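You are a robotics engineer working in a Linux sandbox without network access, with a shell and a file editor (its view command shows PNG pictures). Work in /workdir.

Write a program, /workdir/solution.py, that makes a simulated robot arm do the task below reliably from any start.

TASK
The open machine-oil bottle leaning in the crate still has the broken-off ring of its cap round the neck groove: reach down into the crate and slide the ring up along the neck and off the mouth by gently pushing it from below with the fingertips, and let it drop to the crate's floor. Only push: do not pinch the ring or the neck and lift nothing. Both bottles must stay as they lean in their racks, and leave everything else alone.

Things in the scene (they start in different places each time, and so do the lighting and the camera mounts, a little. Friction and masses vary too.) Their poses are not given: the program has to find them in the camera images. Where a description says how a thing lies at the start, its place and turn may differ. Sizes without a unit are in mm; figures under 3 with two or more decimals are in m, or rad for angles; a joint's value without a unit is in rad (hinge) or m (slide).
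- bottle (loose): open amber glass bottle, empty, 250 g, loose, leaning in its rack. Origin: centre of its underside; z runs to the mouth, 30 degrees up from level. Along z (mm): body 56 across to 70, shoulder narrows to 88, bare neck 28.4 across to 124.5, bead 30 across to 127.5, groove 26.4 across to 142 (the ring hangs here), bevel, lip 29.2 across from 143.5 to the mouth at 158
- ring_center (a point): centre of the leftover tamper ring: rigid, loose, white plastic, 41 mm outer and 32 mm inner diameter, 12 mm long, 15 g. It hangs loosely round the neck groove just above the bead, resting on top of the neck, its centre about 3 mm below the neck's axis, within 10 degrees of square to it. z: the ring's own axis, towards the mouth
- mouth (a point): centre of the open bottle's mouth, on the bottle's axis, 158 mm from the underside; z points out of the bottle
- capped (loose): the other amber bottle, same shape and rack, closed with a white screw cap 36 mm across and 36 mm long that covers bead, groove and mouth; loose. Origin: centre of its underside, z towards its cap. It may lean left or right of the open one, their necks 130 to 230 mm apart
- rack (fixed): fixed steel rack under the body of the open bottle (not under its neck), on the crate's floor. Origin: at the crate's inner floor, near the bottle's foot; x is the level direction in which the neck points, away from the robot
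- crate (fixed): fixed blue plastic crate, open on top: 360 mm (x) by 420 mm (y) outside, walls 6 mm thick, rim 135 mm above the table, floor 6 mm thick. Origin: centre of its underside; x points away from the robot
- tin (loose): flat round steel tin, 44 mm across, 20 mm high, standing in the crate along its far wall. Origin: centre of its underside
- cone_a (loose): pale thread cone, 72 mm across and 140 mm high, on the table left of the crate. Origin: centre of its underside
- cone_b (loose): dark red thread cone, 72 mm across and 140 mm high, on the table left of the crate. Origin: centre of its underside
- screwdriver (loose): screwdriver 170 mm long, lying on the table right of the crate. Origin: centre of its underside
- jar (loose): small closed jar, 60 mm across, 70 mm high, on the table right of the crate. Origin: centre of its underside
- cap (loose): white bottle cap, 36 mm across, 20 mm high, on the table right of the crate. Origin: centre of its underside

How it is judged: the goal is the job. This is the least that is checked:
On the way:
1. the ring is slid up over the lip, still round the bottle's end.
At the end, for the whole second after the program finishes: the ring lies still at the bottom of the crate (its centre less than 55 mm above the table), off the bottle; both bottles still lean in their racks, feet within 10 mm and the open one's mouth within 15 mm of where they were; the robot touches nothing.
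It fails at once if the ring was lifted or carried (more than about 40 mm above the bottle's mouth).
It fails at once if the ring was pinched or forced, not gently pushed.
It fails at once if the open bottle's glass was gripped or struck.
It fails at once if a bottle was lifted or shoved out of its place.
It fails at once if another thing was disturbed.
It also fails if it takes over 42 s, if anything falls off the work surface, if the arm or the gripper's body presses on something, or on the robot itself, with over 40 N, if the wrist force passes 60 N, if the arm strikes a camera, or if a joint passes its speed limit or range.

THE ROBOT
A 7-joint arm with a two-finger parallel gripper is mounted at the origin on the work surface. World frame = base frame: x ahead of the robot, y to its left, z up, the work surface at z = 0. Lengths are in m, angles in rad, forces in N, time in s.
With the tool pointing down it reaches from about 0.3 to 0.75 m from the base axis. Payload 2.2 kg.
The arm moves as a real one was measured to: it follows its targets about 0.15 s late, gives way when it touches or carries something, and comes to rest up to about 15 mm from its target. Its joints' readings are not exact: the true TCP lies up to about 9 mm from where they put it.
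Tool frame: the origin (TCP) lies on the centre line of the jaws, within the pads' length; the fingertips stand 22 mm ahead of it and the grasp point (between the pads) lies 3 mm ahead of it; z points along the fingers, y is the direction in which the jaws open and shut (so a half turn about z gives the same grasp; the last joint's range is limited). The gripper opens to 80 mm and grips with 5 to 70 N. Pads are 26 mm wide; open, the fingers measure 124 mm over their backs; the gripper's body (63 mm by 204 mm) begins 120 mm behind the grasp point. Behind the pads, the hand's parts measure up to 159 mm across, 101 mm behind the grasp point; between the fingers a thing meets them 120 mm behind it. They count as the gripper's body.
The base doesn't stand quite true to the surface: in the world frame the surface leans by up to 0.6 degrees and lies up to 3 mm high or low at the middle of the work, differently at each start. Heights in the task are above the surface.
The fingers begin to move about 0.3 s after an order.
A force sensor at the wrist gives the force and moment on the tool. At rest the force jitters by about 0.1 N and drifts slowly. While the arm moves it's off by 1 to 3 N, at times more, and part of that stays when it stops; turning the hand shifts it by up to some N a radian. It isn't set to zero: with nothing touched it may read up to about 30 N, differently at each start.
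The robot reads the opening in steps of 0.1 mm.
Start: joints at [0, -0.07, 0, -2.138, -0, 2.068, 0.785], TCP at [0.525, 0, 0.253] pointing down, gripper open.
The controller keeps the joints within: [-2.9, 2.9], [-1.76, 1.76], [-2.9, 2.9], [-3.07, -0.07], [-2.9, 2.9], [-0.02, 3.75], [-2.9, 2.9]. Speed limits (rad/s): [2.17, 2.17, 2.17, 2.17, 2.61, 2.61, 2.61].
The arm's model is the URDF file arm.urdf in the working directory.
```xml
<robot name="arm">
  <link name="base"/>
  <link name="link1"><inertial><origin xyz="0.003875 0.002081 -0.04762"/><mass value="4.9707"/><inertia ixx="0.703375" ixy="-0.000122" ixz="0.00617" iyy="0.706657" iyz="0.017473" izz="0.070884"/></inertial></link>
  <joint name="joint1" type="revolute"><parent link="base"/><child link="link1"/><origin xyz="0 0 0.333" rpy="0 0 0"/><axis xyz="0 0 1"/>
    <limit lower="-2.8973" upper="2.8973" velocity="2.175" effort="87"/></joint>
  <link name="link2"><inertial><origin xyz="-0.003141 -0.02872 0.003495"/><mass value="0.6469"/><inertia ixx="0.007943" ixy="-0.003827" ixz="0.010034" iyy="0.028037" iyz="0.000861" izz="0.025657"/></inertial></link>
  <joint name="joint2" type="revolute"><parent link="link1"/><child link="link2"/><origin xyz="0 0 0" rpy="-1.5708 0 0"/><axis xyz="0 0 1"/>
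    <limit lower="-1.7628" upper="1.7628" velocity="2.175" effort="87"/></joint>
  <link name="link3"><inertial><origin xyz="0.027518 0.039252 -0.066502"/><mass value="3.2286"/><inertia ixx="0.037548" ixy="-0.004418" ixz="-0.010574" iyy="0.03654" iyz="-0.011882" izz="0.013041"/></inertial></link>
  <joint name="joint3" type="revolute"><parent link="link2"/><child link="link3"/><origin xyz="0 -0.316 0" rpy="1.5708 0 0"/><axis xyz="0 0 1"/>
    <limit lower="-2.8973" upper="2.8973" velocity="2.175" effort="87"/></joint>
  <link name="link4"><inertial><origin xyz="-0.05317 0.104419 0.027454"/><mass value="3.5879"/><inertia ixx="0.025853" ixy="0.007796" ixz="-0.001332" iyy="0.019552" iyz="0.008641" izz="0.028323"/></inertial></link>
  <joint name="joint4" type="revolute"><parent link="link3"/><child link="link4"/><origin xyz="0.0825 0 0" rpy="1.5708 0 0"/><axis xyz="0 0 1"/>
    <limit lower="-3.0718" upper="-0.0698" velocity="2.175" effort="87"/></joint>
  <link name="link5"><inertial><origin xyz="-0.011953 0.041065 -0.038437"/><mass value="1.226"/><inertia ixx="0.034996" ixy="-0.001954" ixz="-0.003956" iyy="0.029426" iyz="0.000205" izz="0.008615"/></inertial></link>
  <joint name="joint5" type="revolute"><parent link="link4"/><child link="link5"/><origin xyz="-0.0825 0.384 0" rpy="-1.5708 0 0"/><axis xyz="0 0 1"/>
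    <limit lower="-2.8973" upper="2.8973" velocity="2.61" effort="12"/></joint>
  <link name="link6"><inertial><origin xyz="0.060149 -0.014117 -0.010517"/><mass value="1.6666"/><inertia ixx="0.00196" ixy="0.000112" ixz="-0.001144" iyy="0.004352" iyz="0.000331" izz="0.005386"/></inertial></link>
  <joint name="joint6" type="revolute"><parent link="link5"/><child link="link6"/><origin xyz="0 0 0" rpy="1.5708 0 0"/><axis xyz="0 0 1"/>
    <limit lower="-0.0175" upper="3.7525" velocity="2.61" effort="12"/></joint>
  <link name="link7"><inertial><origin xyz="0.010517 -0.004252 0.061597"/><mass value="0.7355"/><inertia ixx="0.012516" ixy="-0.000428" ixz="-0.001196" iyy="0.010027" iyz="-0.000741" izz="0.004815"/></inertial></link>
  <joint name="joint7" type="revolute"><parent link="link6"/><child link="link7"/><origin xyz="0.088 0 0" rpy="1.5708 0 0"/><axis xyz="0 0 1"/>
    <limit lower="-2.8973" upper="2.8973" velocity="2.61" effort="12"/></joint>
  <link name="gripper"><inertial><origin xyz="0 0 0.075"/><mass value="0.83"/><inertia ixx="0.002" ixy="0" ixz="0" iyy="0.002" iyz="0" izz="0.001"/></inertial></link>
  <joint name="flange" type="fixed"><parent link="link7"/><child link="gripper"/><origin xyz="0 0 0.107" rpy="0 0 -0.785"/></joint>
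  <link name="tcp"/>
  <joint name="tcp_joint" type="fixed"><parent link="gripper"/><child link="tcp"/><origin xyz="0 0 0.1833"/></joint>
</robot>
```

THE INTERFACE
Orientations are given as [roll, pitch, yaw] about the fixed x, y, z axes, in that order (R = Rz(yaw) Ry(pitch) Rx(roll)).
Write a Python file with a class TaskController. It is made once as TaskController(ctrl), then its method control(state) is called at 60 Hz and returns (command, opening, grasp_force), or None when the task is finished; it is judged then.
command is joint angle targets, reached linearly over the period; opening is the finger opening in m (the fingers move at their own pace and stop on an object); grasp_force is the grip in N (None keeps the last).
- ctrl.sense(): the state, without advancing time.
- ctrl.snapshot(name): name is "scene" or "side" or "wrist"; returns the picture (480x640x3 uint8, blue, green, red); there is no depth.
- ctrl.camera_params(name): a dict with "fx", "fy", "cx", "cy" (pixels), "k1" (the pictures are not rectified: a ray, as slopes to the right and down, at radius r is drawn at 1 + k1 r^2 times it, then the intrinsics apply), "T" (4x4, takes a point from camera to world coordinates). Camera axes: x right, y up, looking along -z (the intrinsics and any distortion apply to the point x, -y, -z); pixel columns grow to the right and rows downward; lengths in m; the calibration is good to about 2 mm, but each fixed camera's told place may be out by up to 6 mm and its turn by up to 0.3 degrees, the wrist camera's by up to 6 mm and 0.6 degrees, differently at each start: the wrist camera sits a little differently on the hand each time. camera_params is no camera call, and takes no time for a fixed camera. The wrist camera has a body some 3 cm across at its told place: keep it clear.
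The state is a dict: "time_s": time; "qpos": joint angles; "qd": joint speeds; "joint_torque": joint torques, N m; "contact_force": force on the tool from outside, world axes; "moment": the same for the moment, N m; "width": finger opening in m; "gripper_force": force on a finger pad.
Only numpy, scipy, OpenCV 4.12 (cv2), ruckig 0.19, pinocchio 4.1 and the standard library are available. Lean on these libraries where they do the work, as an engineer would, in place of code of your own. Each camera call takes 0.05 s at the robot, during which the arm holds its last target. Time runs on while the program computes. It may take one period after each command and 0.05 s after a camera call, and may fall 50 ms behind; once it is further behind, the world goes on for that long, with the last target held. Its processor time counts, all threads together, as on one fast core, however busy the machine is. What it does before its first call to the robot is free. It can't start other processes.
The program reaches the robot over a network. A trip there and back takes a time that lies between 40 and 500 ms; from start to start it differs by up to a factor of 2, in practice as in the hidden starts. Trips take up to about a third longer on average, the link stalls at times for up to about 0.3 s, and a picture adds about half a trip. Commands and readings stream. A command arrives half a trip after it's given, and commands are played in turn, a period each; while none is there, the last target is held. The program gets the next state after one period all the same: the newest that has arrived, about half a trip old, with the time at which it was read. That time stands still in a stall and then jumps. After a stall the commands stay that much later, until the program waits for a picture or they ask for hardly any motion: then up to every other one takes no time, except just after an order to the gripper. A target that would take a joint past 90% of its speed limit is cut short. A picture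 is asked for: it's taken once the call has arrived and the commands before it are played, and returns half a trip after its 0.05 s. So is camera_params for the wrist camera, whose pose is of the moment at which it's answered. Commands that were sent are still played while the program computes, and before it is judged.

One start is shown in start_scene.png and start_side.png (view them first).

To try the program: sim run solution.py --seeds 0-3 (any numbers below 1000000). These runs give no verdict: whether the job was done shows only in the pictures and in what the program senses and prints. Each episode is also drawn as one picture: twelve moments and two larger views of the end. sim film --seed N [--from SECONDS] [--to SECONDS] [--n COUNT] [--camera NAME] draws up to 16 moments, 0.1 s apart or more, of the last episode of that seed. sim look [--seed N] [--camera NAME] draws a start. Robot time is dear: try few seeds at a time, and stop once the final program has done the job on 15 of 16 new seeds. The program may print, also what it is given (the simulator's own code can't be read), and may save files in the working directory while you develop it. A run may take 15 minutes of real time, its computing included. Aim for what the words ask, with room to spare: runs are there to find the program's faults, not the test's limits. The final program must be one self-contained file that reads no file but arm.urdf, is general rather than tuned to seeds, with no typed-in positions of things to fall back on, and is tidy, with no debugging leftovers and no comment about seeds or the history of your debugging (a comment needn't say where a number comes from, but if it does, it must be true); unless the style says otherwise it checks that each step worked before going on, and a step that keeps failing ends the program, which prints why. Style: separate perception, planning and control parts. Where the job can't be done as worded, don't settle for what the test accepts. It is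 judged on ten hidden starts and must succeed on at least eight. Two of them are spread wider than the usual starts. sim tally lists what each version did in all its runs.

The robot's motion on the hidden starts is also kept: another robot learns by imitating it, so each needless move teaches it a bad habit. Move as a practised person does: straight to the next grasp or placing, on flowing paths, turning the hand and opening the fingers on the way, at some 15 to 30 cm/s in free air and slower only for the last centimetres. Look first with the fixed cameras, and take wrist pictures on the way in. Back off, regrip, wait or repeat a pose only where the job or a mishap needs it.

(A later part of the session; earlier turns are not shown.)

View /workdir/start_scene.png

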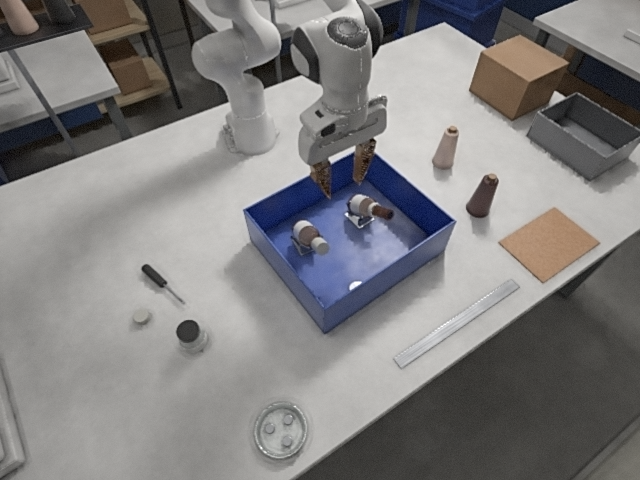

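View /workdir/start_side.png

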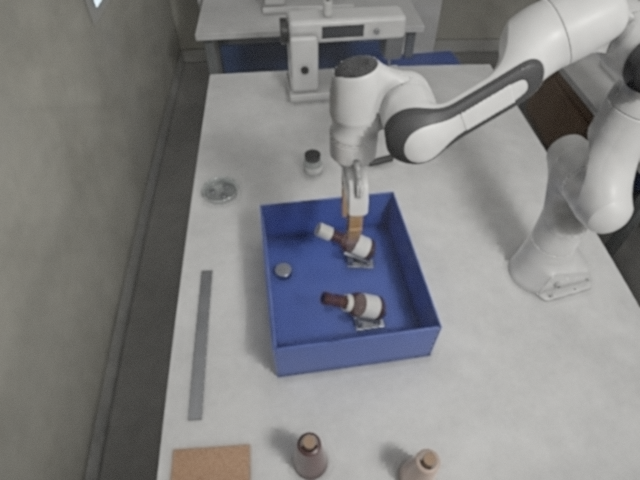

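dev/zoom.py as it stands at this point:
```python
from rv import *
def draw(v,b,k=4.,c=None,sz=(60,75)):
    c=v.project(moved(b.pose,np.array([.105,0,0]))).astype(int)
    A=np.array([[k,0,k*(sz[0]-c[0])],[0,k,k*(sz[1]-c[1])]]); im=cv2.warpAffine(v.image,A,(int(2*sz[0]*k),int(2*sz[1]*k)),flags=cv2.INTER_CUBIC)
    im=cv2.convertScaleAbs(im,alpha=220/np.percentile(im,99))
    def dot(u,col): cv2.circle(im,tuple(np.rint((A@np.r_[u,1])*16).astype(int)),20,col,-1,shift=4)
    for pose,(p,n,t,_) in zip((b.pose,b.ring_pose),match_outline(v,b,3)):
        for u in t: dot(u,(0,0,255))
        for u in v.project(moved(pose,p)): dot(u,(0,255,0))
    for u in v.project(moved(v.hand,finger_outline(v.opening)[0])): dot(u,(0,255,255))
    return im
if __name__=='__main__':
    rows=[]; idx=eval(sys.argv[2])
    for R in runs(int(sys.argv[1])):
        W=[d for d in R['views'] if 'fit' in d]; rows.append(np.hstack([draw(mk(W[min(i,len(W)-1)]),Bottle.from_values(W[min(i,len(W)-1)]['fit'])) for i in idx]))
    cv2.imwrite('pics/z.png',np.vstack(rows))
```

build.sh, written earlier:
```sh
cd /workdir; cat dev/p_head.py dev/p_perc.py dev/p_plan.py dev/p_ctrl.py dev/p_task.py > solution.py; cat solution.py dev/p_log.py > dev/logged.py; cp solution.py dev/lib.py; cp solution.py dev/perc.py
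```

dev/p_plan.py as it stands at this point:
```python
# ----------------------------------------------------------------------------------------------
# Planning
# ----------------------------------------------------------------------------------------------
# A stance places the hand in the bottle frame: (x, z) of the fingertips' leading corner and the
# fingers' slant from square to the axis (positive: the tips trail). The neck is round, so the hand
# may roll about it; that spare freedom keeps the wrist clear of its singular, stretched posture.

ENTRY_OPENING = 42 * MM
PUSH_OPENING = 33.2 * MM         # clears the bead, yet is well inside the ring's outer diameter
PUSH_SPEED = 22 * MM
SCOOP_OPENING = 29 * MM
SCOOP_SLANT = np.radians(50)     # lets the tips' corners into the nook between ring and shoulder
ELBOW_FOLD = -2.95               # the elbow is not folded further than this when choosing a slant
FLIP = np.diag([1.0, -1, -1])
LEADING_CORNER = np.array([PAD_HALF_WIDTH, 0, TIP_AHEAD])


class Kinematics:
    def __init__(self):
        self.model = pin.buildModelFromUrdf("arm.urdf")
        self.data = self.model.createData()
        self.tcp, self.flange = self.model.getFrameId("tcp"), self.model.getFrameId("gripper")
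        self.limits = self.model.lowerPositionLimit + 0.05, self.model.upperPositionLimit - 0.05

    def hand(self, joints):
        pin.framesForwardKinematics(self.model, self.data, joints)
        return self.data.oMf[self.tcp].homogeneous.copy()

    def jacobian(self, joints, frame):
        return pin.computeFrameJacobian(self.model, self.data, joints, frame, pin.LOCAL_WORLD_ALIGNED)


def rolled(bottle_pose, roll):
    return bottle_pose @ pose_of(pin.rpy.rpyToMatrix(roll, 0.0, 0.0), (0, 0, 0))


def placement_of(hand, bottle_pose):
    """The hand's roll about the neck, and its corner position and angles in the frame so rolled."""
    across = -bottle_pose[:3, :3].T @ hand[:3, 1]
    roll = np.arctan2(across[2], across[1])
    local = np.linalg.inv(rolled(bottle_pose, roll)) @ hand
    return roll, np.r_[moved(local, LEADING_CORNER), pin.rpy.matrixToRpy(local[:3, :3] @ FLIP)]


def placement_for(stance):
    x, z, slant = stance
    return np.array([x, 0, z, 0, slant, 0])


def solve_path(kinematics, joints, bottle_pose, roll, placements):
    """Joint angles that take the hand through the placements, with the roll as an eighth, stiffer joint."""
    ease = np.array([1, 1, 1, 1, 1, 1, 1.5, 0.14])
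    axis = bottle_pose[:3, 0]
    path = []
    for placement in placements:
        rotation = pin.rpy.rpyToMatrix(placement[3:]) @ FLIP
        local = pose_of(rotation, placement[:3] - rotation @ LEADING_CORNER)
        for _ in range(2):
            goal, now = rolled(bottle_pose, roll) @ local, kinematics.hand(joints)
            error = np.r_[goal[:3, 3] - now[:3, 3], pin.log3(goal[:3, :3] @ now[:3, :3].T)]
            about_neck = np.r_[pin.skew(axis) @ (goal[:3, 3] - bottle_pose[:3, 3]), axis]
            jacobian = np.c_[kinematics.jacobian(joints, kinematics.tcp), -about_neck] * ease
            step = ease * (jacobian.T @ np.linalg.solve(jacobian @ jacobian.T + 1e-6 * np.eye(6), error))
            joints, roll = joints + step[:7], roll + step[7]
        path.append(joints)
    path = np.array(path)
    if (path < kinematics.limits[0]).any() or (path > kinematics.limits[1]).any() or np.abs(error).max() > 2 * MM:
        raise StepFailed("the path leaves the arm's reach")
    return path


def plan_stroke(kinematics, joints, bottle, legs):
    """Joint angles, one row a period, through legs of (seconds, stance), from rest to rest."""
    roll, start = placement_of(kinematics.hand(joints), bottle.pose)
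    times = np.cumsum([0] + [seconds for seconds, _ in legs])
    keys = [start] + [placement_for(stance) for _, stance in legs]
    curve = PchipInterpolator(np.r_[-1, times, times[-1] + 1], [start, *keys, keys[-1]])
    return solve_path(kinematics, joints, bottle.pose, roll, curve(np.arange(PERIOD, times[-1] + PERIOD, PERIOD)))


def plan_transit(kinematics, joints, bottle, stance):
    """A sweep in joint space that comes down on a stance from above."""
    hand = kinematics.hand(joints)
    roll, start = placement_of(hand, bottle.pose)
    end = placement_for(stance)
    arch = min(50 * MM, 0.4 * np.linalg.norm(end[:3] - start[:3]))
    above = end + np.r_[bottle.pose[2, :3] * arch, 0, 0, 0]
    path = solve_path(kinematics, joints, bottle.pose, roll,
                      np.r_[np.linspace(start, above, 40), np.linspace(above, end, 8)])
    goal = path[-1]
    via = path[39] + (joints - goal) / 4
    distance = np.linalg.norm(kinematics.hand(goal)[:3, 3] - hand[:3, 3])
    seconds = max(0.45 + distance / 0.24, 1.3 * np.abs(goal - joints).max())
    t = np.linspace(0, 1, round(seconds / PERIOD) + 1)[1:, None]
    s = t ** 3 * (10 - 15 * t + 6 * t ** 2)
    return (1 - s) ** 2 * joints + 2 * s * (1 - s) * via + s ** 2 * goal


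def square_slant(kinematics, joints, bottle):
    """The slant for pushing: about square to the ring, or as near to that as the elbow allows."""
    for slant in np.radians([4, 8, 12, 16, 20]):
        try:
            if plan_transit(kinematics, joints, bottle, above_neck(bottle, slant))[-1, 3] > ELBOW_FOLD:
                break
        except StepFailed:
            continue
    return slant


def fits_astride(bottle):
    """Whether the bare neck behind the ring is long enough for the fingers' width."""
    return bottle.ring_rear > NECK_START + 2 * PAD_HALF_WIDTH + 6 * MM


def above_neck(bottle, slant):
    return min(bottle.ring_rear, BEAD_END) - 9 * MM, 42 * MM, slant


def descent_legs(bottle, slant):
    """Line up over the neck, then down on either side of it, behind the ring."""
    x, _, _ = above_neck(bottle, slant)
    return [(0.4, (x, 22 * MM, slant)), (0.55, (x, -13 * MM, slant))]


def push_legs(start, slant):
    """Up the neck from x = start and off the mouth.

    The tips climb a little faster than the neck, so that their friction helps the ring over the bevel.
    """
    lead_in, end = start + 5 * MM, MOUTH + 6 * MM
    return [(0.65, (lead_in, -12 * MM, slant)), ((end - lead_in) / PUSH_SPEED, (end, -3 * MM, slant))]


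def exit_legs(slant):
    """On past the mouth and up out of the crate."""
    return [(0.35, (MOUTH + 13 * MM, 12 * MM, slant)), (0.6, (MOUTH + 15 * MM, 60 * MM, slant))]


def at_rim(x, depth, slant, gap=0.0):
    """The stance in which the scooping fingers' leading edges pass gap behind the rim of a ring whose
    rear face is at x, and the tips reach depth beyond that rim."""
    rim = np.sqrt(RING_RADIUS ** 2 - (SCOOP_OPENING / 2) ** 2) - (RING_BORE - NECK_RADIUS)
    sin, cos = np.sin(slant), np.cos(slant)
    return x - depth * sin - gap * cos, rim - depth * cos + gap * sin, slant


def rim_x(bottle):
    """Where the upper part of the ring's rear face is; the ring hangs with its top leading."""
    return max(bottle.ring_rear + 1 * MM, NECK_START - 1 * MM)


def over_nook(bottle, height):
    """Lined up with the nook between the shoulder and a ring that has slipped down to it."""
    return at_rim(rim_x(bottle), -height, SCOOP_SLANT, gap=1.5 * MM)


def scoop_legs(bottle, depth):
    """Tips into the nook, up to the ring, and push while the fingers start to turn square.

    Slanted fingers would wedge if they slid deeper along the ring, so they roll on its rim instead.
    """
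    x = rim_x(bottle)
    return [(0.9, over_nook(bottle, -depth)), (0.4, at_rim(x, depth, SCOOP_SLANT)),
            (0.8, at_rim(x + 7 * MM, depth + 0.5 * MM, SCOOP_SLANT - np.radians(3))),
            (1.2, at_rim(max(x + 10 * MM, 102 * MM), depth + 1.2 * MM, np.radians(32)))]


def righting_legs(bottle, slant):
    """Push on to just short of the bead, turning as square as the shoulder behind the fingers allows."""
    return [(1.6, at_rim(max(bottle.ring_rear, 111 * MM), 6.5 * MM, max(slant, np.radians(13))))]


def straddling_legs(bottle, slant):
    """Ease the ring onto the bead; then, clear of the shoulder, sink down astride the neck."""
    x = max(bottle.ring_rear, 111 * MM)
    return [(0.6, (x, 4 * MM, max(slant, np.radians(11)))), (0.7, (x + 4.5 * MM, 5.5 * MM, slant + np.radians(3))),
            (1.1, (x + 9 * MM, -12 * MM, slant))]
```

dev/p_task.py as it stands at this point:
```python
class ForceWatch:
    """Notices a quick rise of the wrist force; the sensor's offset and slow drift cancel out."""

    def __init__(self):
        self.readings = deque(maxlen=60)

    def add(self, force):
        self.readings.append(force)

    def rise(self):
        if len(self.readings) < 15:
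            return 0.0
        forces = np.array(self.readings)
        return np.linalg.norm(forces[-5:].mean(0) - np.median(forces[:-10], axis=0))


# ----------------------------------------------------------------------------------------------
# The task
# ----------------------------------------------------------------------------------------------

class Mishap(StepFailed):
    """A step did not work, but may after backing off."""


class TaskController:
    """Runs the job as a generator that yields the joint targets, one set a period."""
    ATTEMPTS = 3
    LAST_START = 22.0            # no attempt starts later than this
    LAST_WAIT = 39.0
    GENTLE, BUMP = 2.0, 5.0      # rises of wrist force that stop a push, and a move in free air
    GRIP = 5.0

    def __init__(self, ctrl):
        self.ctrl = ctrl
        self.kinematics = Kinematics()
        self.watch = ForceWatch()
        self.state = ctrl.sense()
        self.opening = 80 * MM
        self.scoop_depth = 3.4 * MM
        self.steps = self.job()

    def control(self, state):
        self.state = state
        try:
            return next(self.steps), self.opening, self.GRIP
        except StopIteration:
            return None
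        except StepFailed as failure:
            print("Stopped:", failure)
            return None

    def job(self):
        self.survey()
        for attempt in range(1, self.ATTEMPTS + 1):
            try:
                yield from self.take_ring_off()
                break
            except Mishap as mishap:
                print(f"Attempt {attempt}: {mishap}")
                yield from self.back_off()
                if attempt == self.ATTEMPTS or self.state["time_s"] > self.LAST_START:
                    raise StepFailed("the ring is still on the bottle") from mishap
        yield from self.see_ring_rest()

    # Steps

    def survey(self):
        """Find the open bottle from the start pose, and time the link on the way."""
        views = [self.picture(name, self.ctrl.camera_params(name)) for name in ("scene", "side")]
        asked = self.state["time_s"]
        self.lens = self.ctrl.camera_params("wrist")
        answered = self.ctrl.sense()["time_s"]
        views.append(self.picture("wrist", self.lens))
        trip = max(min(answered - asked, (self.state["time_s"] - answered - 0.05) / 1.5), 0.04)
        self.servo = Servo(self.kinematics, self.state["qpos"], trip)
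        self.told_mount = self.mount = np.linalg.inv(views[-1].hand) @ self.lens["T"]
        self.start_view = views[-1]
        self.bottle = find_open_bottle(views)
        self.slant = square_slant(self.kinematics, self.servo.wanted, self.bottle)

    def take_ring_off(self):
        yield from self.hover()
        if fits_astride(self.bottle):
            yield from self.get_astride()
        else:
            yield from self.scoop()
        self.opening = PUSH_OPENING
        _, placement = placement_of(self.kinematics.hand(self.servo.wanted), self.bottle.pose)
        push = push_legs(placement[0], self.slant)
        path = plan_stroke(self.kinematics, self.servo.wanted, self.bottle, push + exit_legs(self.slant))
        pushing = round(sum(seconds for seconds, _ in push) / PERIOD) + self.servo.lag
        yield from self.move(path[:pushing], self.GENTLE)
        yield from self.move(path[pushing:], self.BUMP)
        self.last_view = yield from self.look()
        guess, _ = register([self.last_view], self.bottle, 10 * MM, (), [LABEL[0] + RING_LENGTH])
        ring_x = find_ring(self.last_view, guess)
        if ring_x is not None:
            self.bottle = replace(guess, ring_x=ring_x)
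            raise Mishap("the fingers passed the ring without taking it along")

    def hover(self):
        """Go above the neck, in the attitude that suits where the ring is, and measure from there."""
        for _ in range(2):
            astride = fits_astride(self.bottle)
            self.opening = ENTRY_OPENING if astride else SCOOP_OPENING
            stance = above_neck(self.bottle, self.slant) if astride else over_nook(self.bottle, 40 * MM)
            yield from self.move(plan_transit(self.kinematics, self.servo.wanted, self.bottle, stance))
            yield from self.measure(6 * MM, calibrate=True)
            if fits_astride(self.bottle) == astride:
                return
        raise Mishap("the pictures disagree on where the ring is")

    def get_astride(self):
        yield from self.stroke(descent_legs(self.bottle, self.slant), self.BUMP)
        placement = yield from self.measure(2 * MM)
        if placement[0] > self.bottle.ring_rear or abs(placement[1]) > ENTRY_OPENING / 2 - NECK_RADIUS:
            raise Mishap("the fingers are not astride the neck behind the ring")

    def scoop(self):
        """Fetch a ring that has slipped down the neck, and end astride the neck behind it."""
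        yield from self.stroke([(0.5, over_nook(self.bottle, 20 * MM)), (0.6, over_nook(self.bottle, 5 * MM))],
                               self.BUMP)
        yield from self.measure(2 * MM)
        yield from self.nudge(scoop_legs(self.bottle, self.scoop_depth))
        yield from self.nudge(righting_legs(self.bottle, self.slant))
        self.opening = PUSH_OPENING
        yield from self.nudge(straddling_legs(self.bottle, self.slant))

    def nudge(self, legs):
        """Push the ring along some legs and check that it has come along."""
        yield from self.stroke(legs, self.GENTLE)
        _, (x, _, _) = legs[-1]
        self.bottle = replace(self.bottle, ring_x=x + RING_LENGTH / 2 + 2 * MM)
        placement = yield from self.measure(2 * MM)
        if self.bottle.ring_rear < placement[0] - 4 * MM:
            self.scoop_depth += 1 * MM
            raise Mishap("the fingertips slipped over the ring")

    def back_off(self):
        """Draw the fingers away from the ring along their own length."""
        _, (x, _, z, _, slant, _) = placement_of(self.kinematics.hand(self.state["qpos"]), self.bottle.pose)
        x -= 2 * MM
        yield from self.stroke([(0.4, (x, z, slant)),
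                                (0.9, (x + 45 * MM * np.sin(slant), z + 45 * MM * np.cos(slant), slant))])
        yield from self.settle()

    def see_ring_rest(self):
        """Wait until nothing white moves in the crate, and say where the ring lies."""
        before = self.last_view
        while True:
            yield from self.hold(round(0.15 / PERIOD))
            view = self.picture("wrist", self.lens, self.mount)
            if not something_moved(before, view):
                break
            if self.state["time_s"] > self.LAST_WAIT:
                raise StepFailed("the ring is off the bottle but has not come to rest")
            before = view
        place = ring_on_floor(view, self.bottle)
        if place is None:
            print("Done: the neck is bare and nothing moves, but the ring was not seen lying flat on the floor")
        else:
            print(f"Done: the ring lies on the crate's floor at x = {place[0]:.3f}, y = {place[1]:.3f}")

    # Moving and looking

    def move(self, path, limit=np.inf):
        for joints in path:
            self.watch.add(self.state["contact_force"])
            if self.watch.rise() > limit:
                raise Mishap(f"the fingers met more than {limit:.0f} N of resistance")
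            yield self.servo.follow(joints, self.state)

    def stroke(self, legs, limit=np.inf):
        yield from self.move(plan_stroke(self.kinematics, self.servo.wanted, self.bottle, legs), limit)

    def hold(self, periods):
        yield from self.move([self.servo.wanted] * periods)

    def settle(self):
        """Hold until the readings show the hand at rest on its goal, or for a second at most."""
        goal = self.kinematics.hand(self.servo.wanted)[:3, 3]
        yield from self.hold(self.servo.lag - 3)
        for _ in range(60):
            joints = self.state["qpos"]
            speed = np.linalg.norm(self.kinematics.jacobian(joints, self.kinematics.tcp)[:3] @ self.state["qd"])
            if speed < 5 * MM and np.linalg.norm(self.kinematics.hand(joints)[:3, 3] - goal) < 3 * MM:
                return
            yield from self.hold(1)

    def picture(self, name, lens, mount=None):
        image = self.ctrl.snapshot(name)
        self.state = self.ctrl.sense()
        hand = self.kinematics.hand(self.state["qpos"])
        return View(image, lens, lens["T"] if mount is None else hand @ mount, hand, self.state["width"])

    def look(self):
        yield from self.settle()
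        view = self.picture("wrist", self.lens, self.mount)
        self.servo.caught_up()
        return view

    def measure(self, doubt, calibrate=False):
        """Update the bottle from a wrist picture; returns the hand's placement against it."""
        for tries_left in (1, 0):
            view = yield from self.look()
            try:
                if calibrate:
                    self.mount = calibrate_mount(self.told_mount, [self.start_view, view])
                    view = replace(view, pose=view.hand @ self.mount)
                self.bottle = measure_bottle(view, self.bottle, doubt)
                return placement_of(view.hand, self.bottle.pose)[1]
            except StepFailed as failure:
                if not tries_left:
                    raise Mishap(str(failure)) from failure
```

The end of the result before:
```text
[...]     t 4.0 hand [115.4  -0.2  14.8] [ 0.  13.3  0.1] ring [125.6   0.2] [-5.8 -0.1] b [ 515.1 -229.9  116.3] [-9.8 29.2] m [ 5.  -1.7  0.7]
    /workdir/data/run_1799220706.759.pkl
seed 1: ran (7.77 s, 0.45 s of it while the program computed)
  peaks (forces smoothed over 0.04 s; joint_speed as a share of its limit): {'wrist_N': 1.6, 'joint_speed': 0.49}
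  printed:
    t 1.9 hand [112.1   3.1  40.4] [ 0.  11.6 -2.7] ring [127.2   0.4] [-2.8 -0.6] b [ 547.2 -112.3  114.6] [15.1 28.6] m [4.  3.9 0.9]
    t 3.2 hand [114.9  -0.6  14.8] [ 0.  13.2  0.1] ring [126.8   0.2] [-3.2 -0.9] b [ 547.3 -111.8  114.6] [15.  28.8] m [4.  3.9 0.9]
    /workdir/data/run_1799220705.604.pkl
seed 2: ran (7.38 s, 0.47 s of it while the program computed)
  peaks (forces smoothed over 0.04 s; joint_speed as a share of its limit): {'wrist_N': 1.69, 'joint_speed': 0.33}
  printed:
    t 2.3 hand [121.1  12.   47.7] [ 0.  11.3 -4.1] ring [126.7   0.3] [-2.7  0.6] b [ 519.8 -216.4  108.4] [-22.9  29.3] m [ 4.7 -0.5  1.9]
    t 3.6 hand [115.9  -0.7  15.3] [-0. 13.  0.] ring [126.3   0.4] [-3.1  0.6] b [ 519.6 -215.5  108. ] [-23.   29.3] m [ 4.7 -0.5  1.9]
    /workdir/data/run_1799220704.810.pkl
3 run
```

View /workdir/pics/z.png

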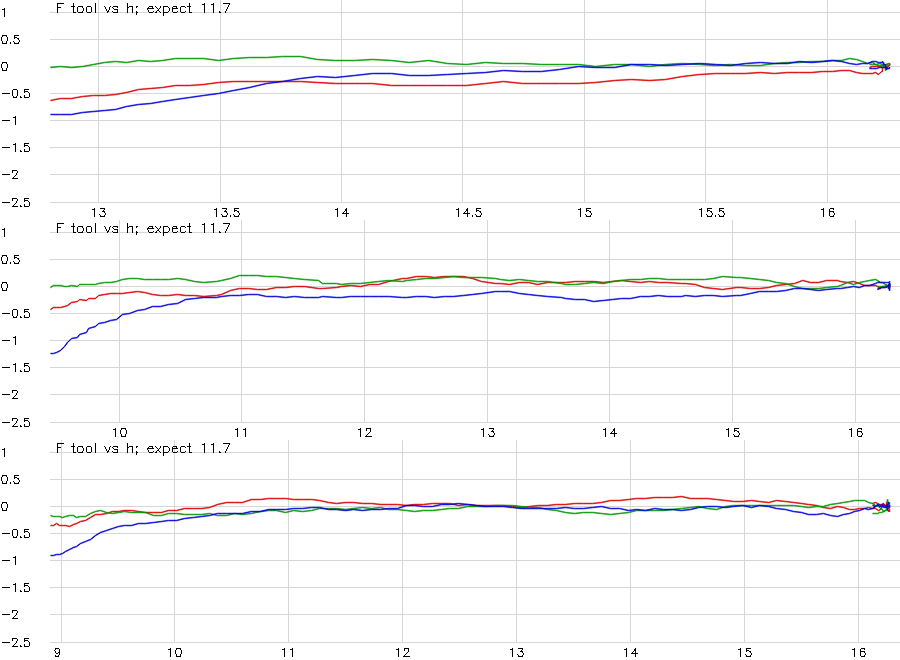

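```bash
cd /workdir; python3 - <<'E'
s=open('dev/p_plan.py').read()
s=s.replace("33.2 * MM ","32.4 * MM ")
a=s.index('def righting_legs')
s=s[:a]+'''def righting_legs(bottle, slant):
    """Push on to just short of the bead, turning as square as the shoulder behind the fingers allows."""
    return [(1.5, at_rim(max(rim_x(bottle), 110 * MM), 5.5 * MM, max(slant, np.radians(15))))]


def bead_legs(bottle, slant):
    """Ease the ring onto the bead, the tips rising to help it up the step."""
    x = max(rim_x(bottle), 110 * MM)
    return [(0.6, at_rim(x + 1 * MM, 7.5 * MM, max(slant, np.radians(12)))),
            (0.7, at_rim(x + 5 * MM, 4 * MM, slant + np.radians(4))), (0.6, at_rim(x + 9 * MM, 6 * MM, slant))]


def sinking_legs(start, slant):
    """Clear of the shoulder at x = start, sink down astride the neck once the fingers have widened."""
    return [(0.55, (start, 5 * MM, slant)), (0.8, (start + 1 * MM, -12 * MM, slant))]


'''
open('dev/p_plan.py','w').write(s)
s=open('dev/p_task.py').read()
s=s.replace('''        self.opening = PUSH_OPENING
        yield from self.nudge(straddling_legs(self.bottle, self.slant))
''','''        placement = yield from self.nudge(bead_legs(self.bottle, self.slant))
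        self.opening = PUSH_OPENING
        yield from self.stroke(sinking_legs(placement[0], self.slant), self.GENTLE)
''').replace('''            raise Mishap("the fingertips slipped over the ring")
''','''            raise Mishap("the fingertips slipped over the ring")
        return placement
''')
open('dev/p_task.py','w').write(s)
E
sh dev/build.sh; mv data/run_* data/old; for s in 42 37 46; do sim run dev/logged.py --seeds $s; done; sim run dev/logged.py --seeds 5-7; python3 dev/rv.py 6
```

View /workdir/pics/y.png

View /workdir/pics/z.png

```text
seed 42: ran (18.13 s, 0.67 s of it while the program computed)
  peaks (forces smoothed over 0.04 s; joint_speed as a share of its limit): {'wrist_N': 1.21, 'joint_speed': 0.34}
  printed:
    t 2.1 hand [126.7   0.4  40.5] [ 0.  50.4 -3. ] ring [86.4  0. ] [-4.4  0.7] b [ 524.8 -187.9  112.6] [15.4 30.2] m [1.2 2.  0.8]
    t 3.5 hand [90.1 -1.7 16.1] [ 0.  50.1 -0. ] ring [86.4 -0.2] [-4.1  1. ] b [ 524.3 -186.   113.3] [15.4 30.3] m [1.2 2.  0.8]
    t 7.2 hand [98.5 -0.4  7.8] [ 0.  31.8 -0.1] ring [99.  -0.7] [-4.7 -0.1] b [ 524.4 -185.   114.5] [15.5 30. ] m [1.2 2.  0.8]
    t 9.2 hand [108.4  -0.7   5.2] [ 0.  15.1  0.1] ring [109.2  -0.7] [-3.8 -0.3] b [ 523.7 -184.5  116.4] [15.5 30.1] m [1.2 2.  0.8]
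    t 11.4 hand [121.6   1.7   6.4] [0.  3.6 0.1] ring [121.1  -0.1] [-9.4 -1.9] b [ 521.5 -186.7  116. ] [15.3 29.7] m [1.2 2.  0.8]
    Done: the ring lies on the crate's floor at x = 0.625, y = -0.160
    /workdir/data/run_1799220778.914.pkl
seed 42 drawn, picture: /workdir/pics/film_38_42.png
1 run
seed 37: ran (18.24 s, 0.62 s of it while the program computed)
  peaks (forces smoothed over 0.04 s; joint_speed as a share of its limit): {'wrist_N': 2.3, 'joint_speed': 0.66}
  printed:
    t 2.4 hand [122.2   7.4  40.7] [ 0.  50.6 -2.3] ring [86.1 -0. ] [-4.1  0.5] b [ 662.8 -178.3  111.3] [-1.3 30.4] m [ 2.7  1.  -4.7]
    t 3.9 hand [89.8 -1.6 16.1] [ 0.  50.1 -0.2] ring [86.6 -0.1] [-4.9  0.1] b [ 662.7 -176.6  112.5] [-1.1 30.5] m [ 2.7  1.  -4.7]
    t 7.6 hand [98.6 -0.5  8.5] [ 0.  31.6 -0. ] ring [97.  -0.2] [-4.8  0.5] b [ 663.1 -175.6  113.5] [-1.1 30. ] m [ 2.7  1.  -4.7]
    t 9.4 hand [107.4   0.3   5.4] [ 0.  13.9  1.2] ring [105.8  -0.4] [-6.2  6.3] b [ 663.7 -175.8  115.3] [-2.4 28.8] m [ 2.7  1.  -4.7]
    t 11.6 hand [119.9   0.1   5.7] [0.  4.3 0.2] ring [117.7  -0.7] [-4.   5.5] b [ 662.5 -175.8  116.3] [-2.6 29.2] m [ 2.7  1.  -4.7]
    Done: the neck is bare and nothing moves, but the ring was not seen lying flat on the floor
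    /workdir/data/run_1799220833.754.pkl
seed 37 drawn, picture: /workdir/pics/film_39_37.png
1 run
seed 46: ran (27.91 s, 0.95 s of it while the program computed)
  peaks (forces smoothed over 0.04 s; joint_speed as a share of its limit): {'wrist_N': 1.87, 'joint_speed': 0.66}
  printed:
    t 2.1 hand [119.4   3.3  41.5] [ 0.  50.9 -0.1] ring [86.1  0. ] [-4.6  0.1] b [ 669.6 -125.4  112.9] [12.3 30.6] m [-3.1  0.6  0. ]
    t 3.6 hand [90.  -1.1 16.3] [ 0.  50.2  0. ] ring [86.3 -0. ] [-4.4 -0. ] b [ 668.9 -124.5  113.5] [12.3 30.8] m [-3.1  0.6  0. ]
    t 7.2 hand [98.8 -0.8  8.6] [ 0.  31.4 -0.3] ring [97.1 -0.7] [-4.5 -3.1] b [ 669.  -123.2  114. ] [12.5 30.1] m [-3.1  0.6  0. ]
    t 9.1 hand [108.5  -2.    5.5] [ 0.  14.6 -0.2] ring [106.8  -0. ] [-4.4 -5.5] b [ 668.2 -121.7  115.5] [12.7 29.8] m [-3.1  0.6  0. ]
    t 11.3 hand [119.3  -0.9   5.8] [ 0.   4.1 -0.6] ring [116.9   0.4] [-3.6 -6.7] b [ 667.3 -120.9  116.8] [13.4 30. ] m [-3.1  0.6  0. ]
    Attempt 1: the fingers passed the ring without taking it along
    t 19.9 hand [121.4  -0.4  42.9] [ 0.  51.1  1.2] ring [86.1 -0.2] [-4.6 -0.8] b [ 669.8 -125.4  112.6] [12.2 30.7] m [-3.2  0.6 -0.1]
    t 21.4 hand [89.9 -1.2 15.8] [-0.  50.2  0.1] ring [86.7 -0.4] [-4.5  0.2] b [ 669.1 -124.2  113.7] [12.2 30.9] m [-3.2  0.6 -0.1]
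    t 25.0 hand [98.8 -0.5  8.4] [ 0.  31.5 -0.4] ring [91.4 -0.4] [-5.5 -0.7] b [ 668.8 -123.   114.5] [12.5 30.3] m [-3.2  0.6 -0.1]
    Attempt 2: the fingertips slipped over the ring
    Stopped: the ring is still on the bottle
    /workdir/data/run_1799220916.491.pkl
seed 46 drawn, picture: /workdir/pics/film_40_46.png
1 run
seed 5: ran (9.42 s, 0.42 s of it while the program computed)
  peaks (forces smoothed over 0.04 s; joint_speed as a share of its limit): {'wrist_N': 1.01, 'joint_speed': 0.56}
  printed:
    t 2.5 hand [113.1  -9.2  35.6] [-0.   3.6  0.8] ring [127.  -0.] [-2.8  0.8] b [583.6 235.  117.3] [-16.8  29.5] m [-2.6 -1.7 -2.7]
    t 4.0 hand [119.2   1.  -13.1] [-0.  4.  0.] ring [126.9  -0.1] [-3.3  0.1] b [582.8 234.4 116.1] [-16.8  29.4] m [-2.6 -1.7 -2.7]
    Done: the ring lies on the crate's floor at x = 0.736, y = 0.209
    /workdir/data/run_1799220943.035.pkl
seed 6: ran (8.91 s, 0.5 s of it while the program computed)
  peaks (forces smoothed over 0.04 s; joint_speed as a share of its limit): {'wrist_N': 0.91, 'joint_speed': 0.58}
  printed:
    t 2.1 hand [109.1  -3.3  38.3] [ 0.   3.2 -1.4] ring [127.  -0.] [-4.2  0. ] b [593.4  67.8 118.6] [-6.5 29.5] m [ 1.9 -1.9  4.1]
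    t 3.5 hand [118.3   0.2 -14.2] [ 0.   4.5 -0. ] ring [126.7  -0. ] [-5.2 -0.1] b [592.9  67.8 118.8] [-6.5 30. ] m [ 1.9 -1.9  4.1]
    Done: the ring lies on the crate's floor at x = 0.685, y = 0.063
    /workdir/data/run_1799220941.749.pkl
seed 7: ran (9.07 s, 0.51 s of it while the program computed)
  peaks (forces smoothed over 0.04 s; joint_speed as a share of its limit): {'wrist_N': 0.89, 'joint_speed': 0.57}
  printed:
    t 2.2 hand [115.6  -0.7  41.2] [0.  4.2 0.1] ring [128.   -0.1] [-3.8  0. ] b [625.7  33.1 115.7] [-0.1 30.3] m [1.  1.5 1.9]
    t 3.6 hand [118.4  -0.6 -14.6] [0.  3.8 0.1] ring [126.7   0.1] [-4.7  0. ] b [625.6  33.6 116.8] [-0.2 30.1] m [1.  1.5 1.9]
    Done: the ring lies on the crate's floor at x = 0.732, y = 0.034
    /workdir/data/run_1799220941.781.pkl
seed 5 drawn, picture: /workdir/pics/film_43_5.png
seed 6 drawn, picture: /workdir/pics/film_43_6.png
seed 7 drawn, picture: /workdir/pics/film_43_7.png
3 run
```

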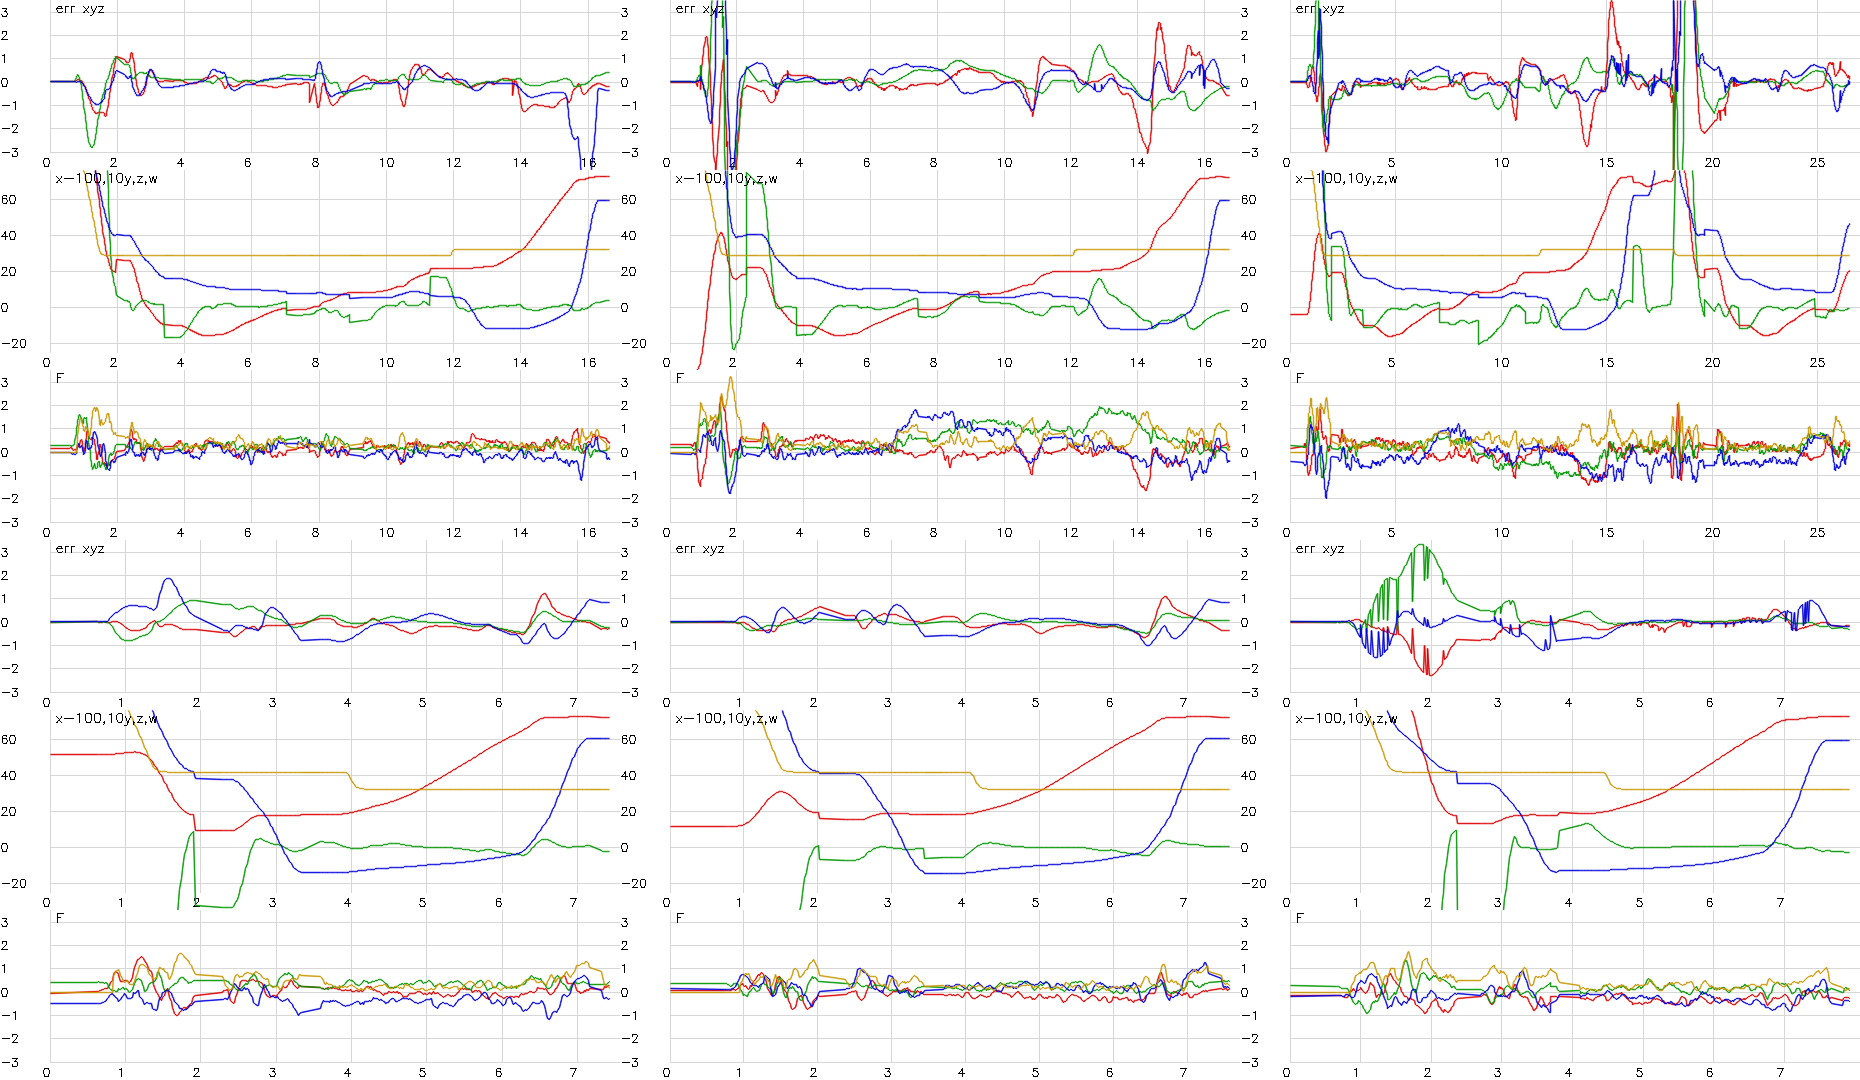

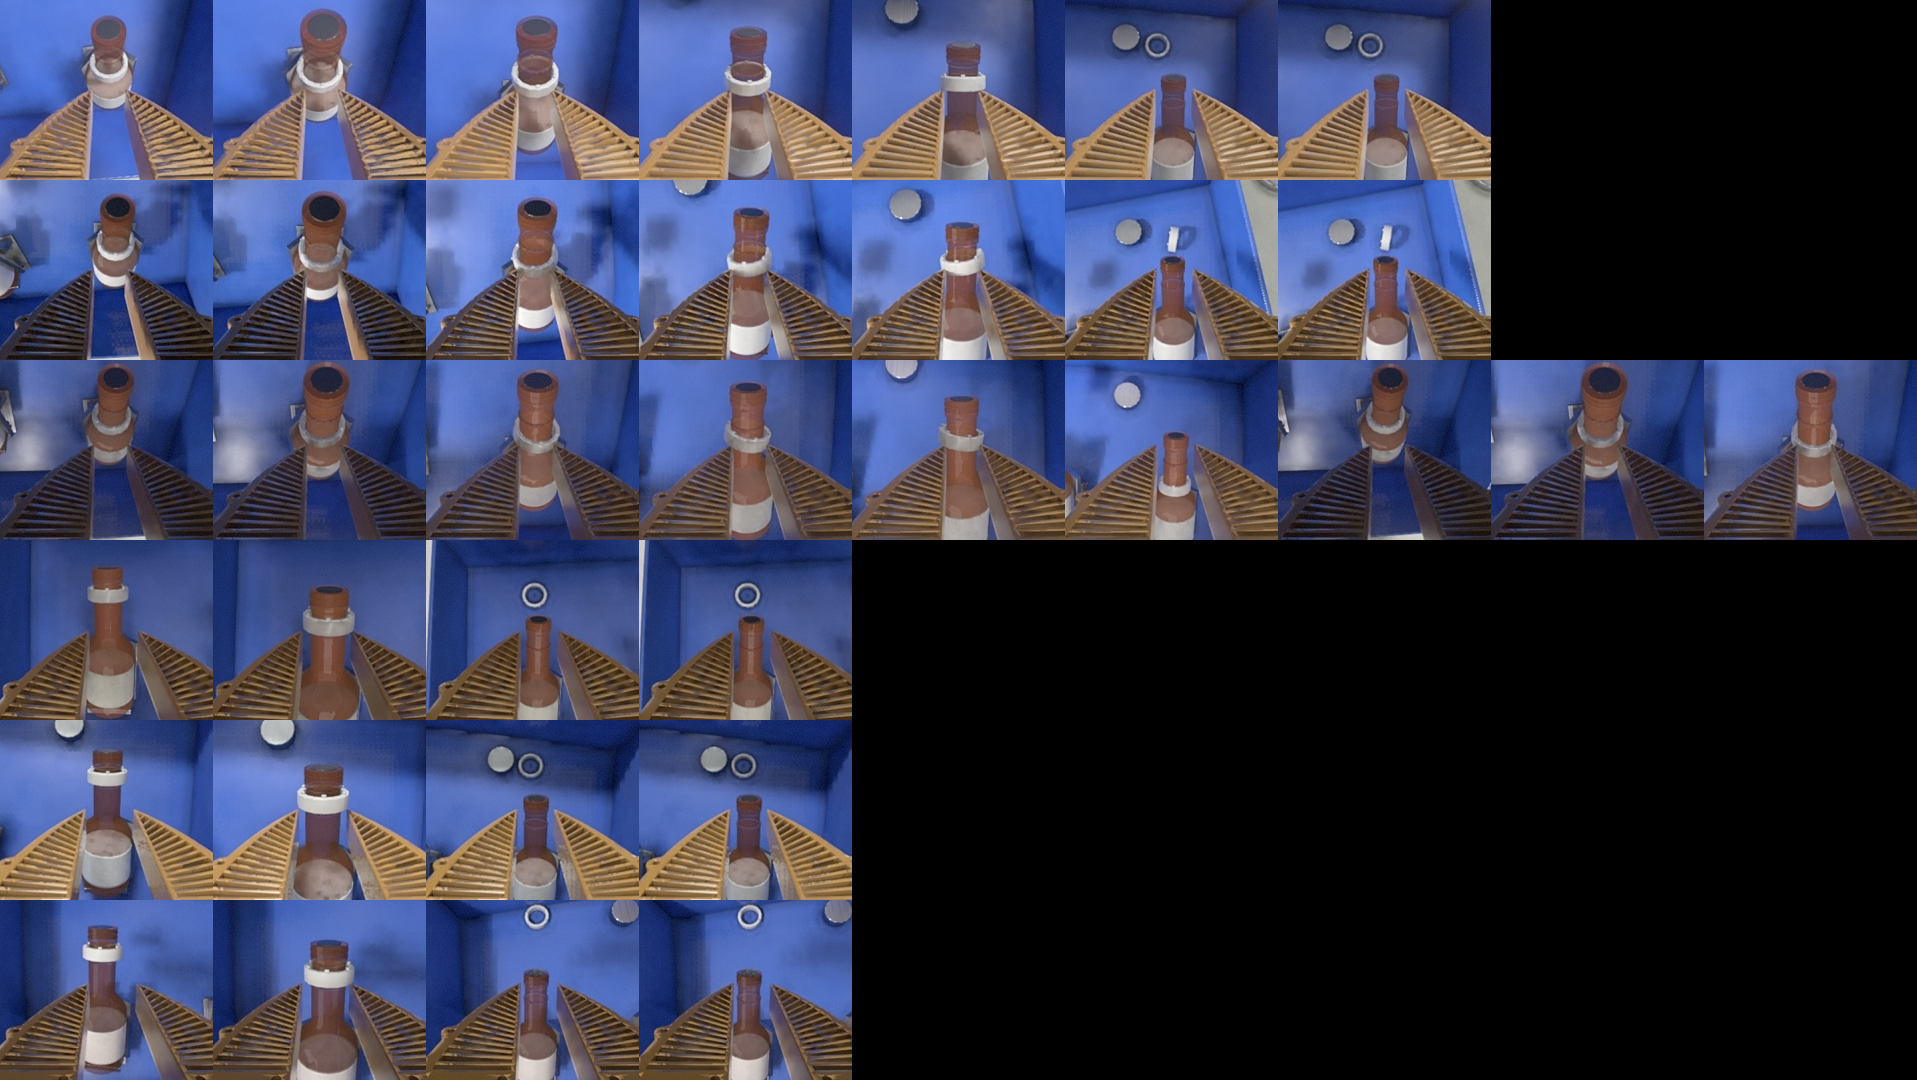

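```bash
cd /workdir; cp dev/logged.py dev/touch.py; cat >> dev/touch.py <<'E'

_B2=TaskController
class TaskController(_B2):
    def job(s):
        s.survey(); yield from s.hover()
        yield from s.stroke([(0.5, over_nook(s.bottle, 20 * MM)), (0.6, over_nook(s.bottle, 5 * MM))]); yield from s.measure(2*MM)
        b=s.bottle; x=rim_x(b); F0=np.mean(list(s.watch.readings)[-8:],0); d=4.2*MM
        for st in [over_nook(b,-d)]+[at_rim(x+k*MM,d,SCOOP_SLANT) for k in (0,2,4,7,10,13)]+[at_rim(x+14*MM,d,np.radians(a)) for a in (44,38,32)]:
            s.bottle=b; yield from s.stroke([(.7,st)]); yield from s.hold(12)
            print(np.array(st[:2])*1e3,(np.mean(list(s.watch.readings)[-8:],0)-F0)@b.pose[:3,:3],end=' '); s.bottle=replace(b,ring_x=st[0]+.008); yield from s.measure(2*MM)
E
mv data/run_* data/old/; sim run dev/touch.py --seeds 46 | cut -c1-150; python3 - <<'E'
import sys; sys.path.insert(0,'dev')
from zoom import *
W=[d for d in runs(1)[0]['views'] if 'fit' in d]
ims=[]
for d in W[2:]:
    im=cv2.resize(d['image'][200:310,265:375],None,fx=3.5,fy=3.5,interpolation=cv2.INTER_CUBIC); ims.append(cv2.convertScaleAbs(im,alpha=1.7))
cv2.imwrite('pics/z.png',np.vstack([np.hstack(ims[:5]),np.hstack(ims[5:10])]))
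E
```

View /workdir/pics/z.png

```text
seed 46: ran (17.17 s, 1.06 s of it while the program computed)
  peaks (forces smoothed over 0.04 s; joint_speed as a share of its limit): {'wrist_N': 1.87, 'joint_speed': 0.66}
  printed:
    t 2.1 hand [119.4   3.3  41.5] [ 0.  50.9 -0.1] ring [86.1  0. ] [-4.6  0.1] b [ 669.6 -125.4  112.9] [12.3 30.6] m [-3.1  0.6  0. ]
    t 3.6 hand [90.  -1.1 16.3] [ 0.  50.2  0. ] ring [86.3 -0. ] [-4.4 -0. ] b [ 668.9 -124.5  113.5] [12.3 30.8] m [-3.1  0.6  0. ]
    [83.2 11.1] [ 0.1 -0.1  0.2] t 4.8 hand [83.1 -0.4 11.1] [ 0.  50.1  0. ] ring [86.7 -0.1] [-4.4  0.2] b [ 668.9 -124.2  113.7] [12.3 30.9] m [-3.
    [84.1 10. ] [ 0.2 -0.2  0.3] t 6.0 hand [83.7 -0.3  9.7] [ 0.  50.2 -0.1] ring [86.6 -0.4] [-4.3  0.1] b [ 668.9 -124.1  114.1] [12.4 31. ] m [-3.
    [86.1 10. ] [-0.1  0.1  0. ] t 7.3 hand [85.6 -0.2  9.6] [ 0.  50.2 -0. ] ring [89.  -0.1] [-3.8 -0.4] b [ 669.1 -124.1  114.1] [12.4 31. ] m [-3.
    [88.1 10. ] [-0.1 -0.2  0.4] t 8.5 hand [87.9 -0.1  9.9] [ 0.  50.2 -0.1] ring [90.4 -0.2] [-4.4 -1. ] b [ 669.  -124.3  113.7] [12.4 31. ] m [-3.
    [91.1 10. ] [-0.1 -0.2  0.4] t 9.7 hand [90.8 -0.1  9.9] [ 0.  50.3 -0.1] ring [93.3 -0.1] [-4.1 -1.3] b [ 669.2 -124.3  113.9] [12.4 31.1] m [-3.
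    [94.1 10. ] [-0.2 -0.1  0.2] t 10.8 hand [93.9  0.  10. ] [ 0.  50.2 -0.1] ring [96.2  0. ] [-4.  -0.9] b [ 669.2 -124.4  113.7] [12.4 31.1] m [-3
    [97.1 10. ] [-0.1 -0.2  0.2] t 12.0 hand [97.3  0.1 10.2] [ 0.  50.1  0.1] ring [99.  0.] [-4.6 -1.3] b [ 668.9 -124.6  113.3] [12.3 30.9] m [-3.1
    [98.4  9.7] [-0.2 -0.1  0.4] t 13.2 hand [98.5  0.   9.7] [ 0.  43.7 -0.2] ring [98.9 -0. ] [-5.3 -0.7] b [ 668.9 -124.3  113.3] [12.5 30.6] m [-3
    [98.8  9.4] [-0.1 -0.2  0.7] t 14.5 hand [98.8 -0.4  9.2] [ 0.  37.6 -0.3] ring [99.5 -0.4] [-5.6 -1.6] b [ 668.7 -123.8  113.5] [12.6 30.4] m [-3
    [99.1  9.1] [-0.2  0.   0.5] t 15.7 hand [98.9 -0.8  8.5] [ 0.  31.4 -0.4] ring [99.6 -0.6] [-4.8 -0.9] b [ 668.6 -123.2  113.9] [12.7 30.3] m [-3
    /workdir/data/run_1799221045.687.pkl
seed 46 drawn, picture: /workdir/pics/film_44_46.png
1 run
```

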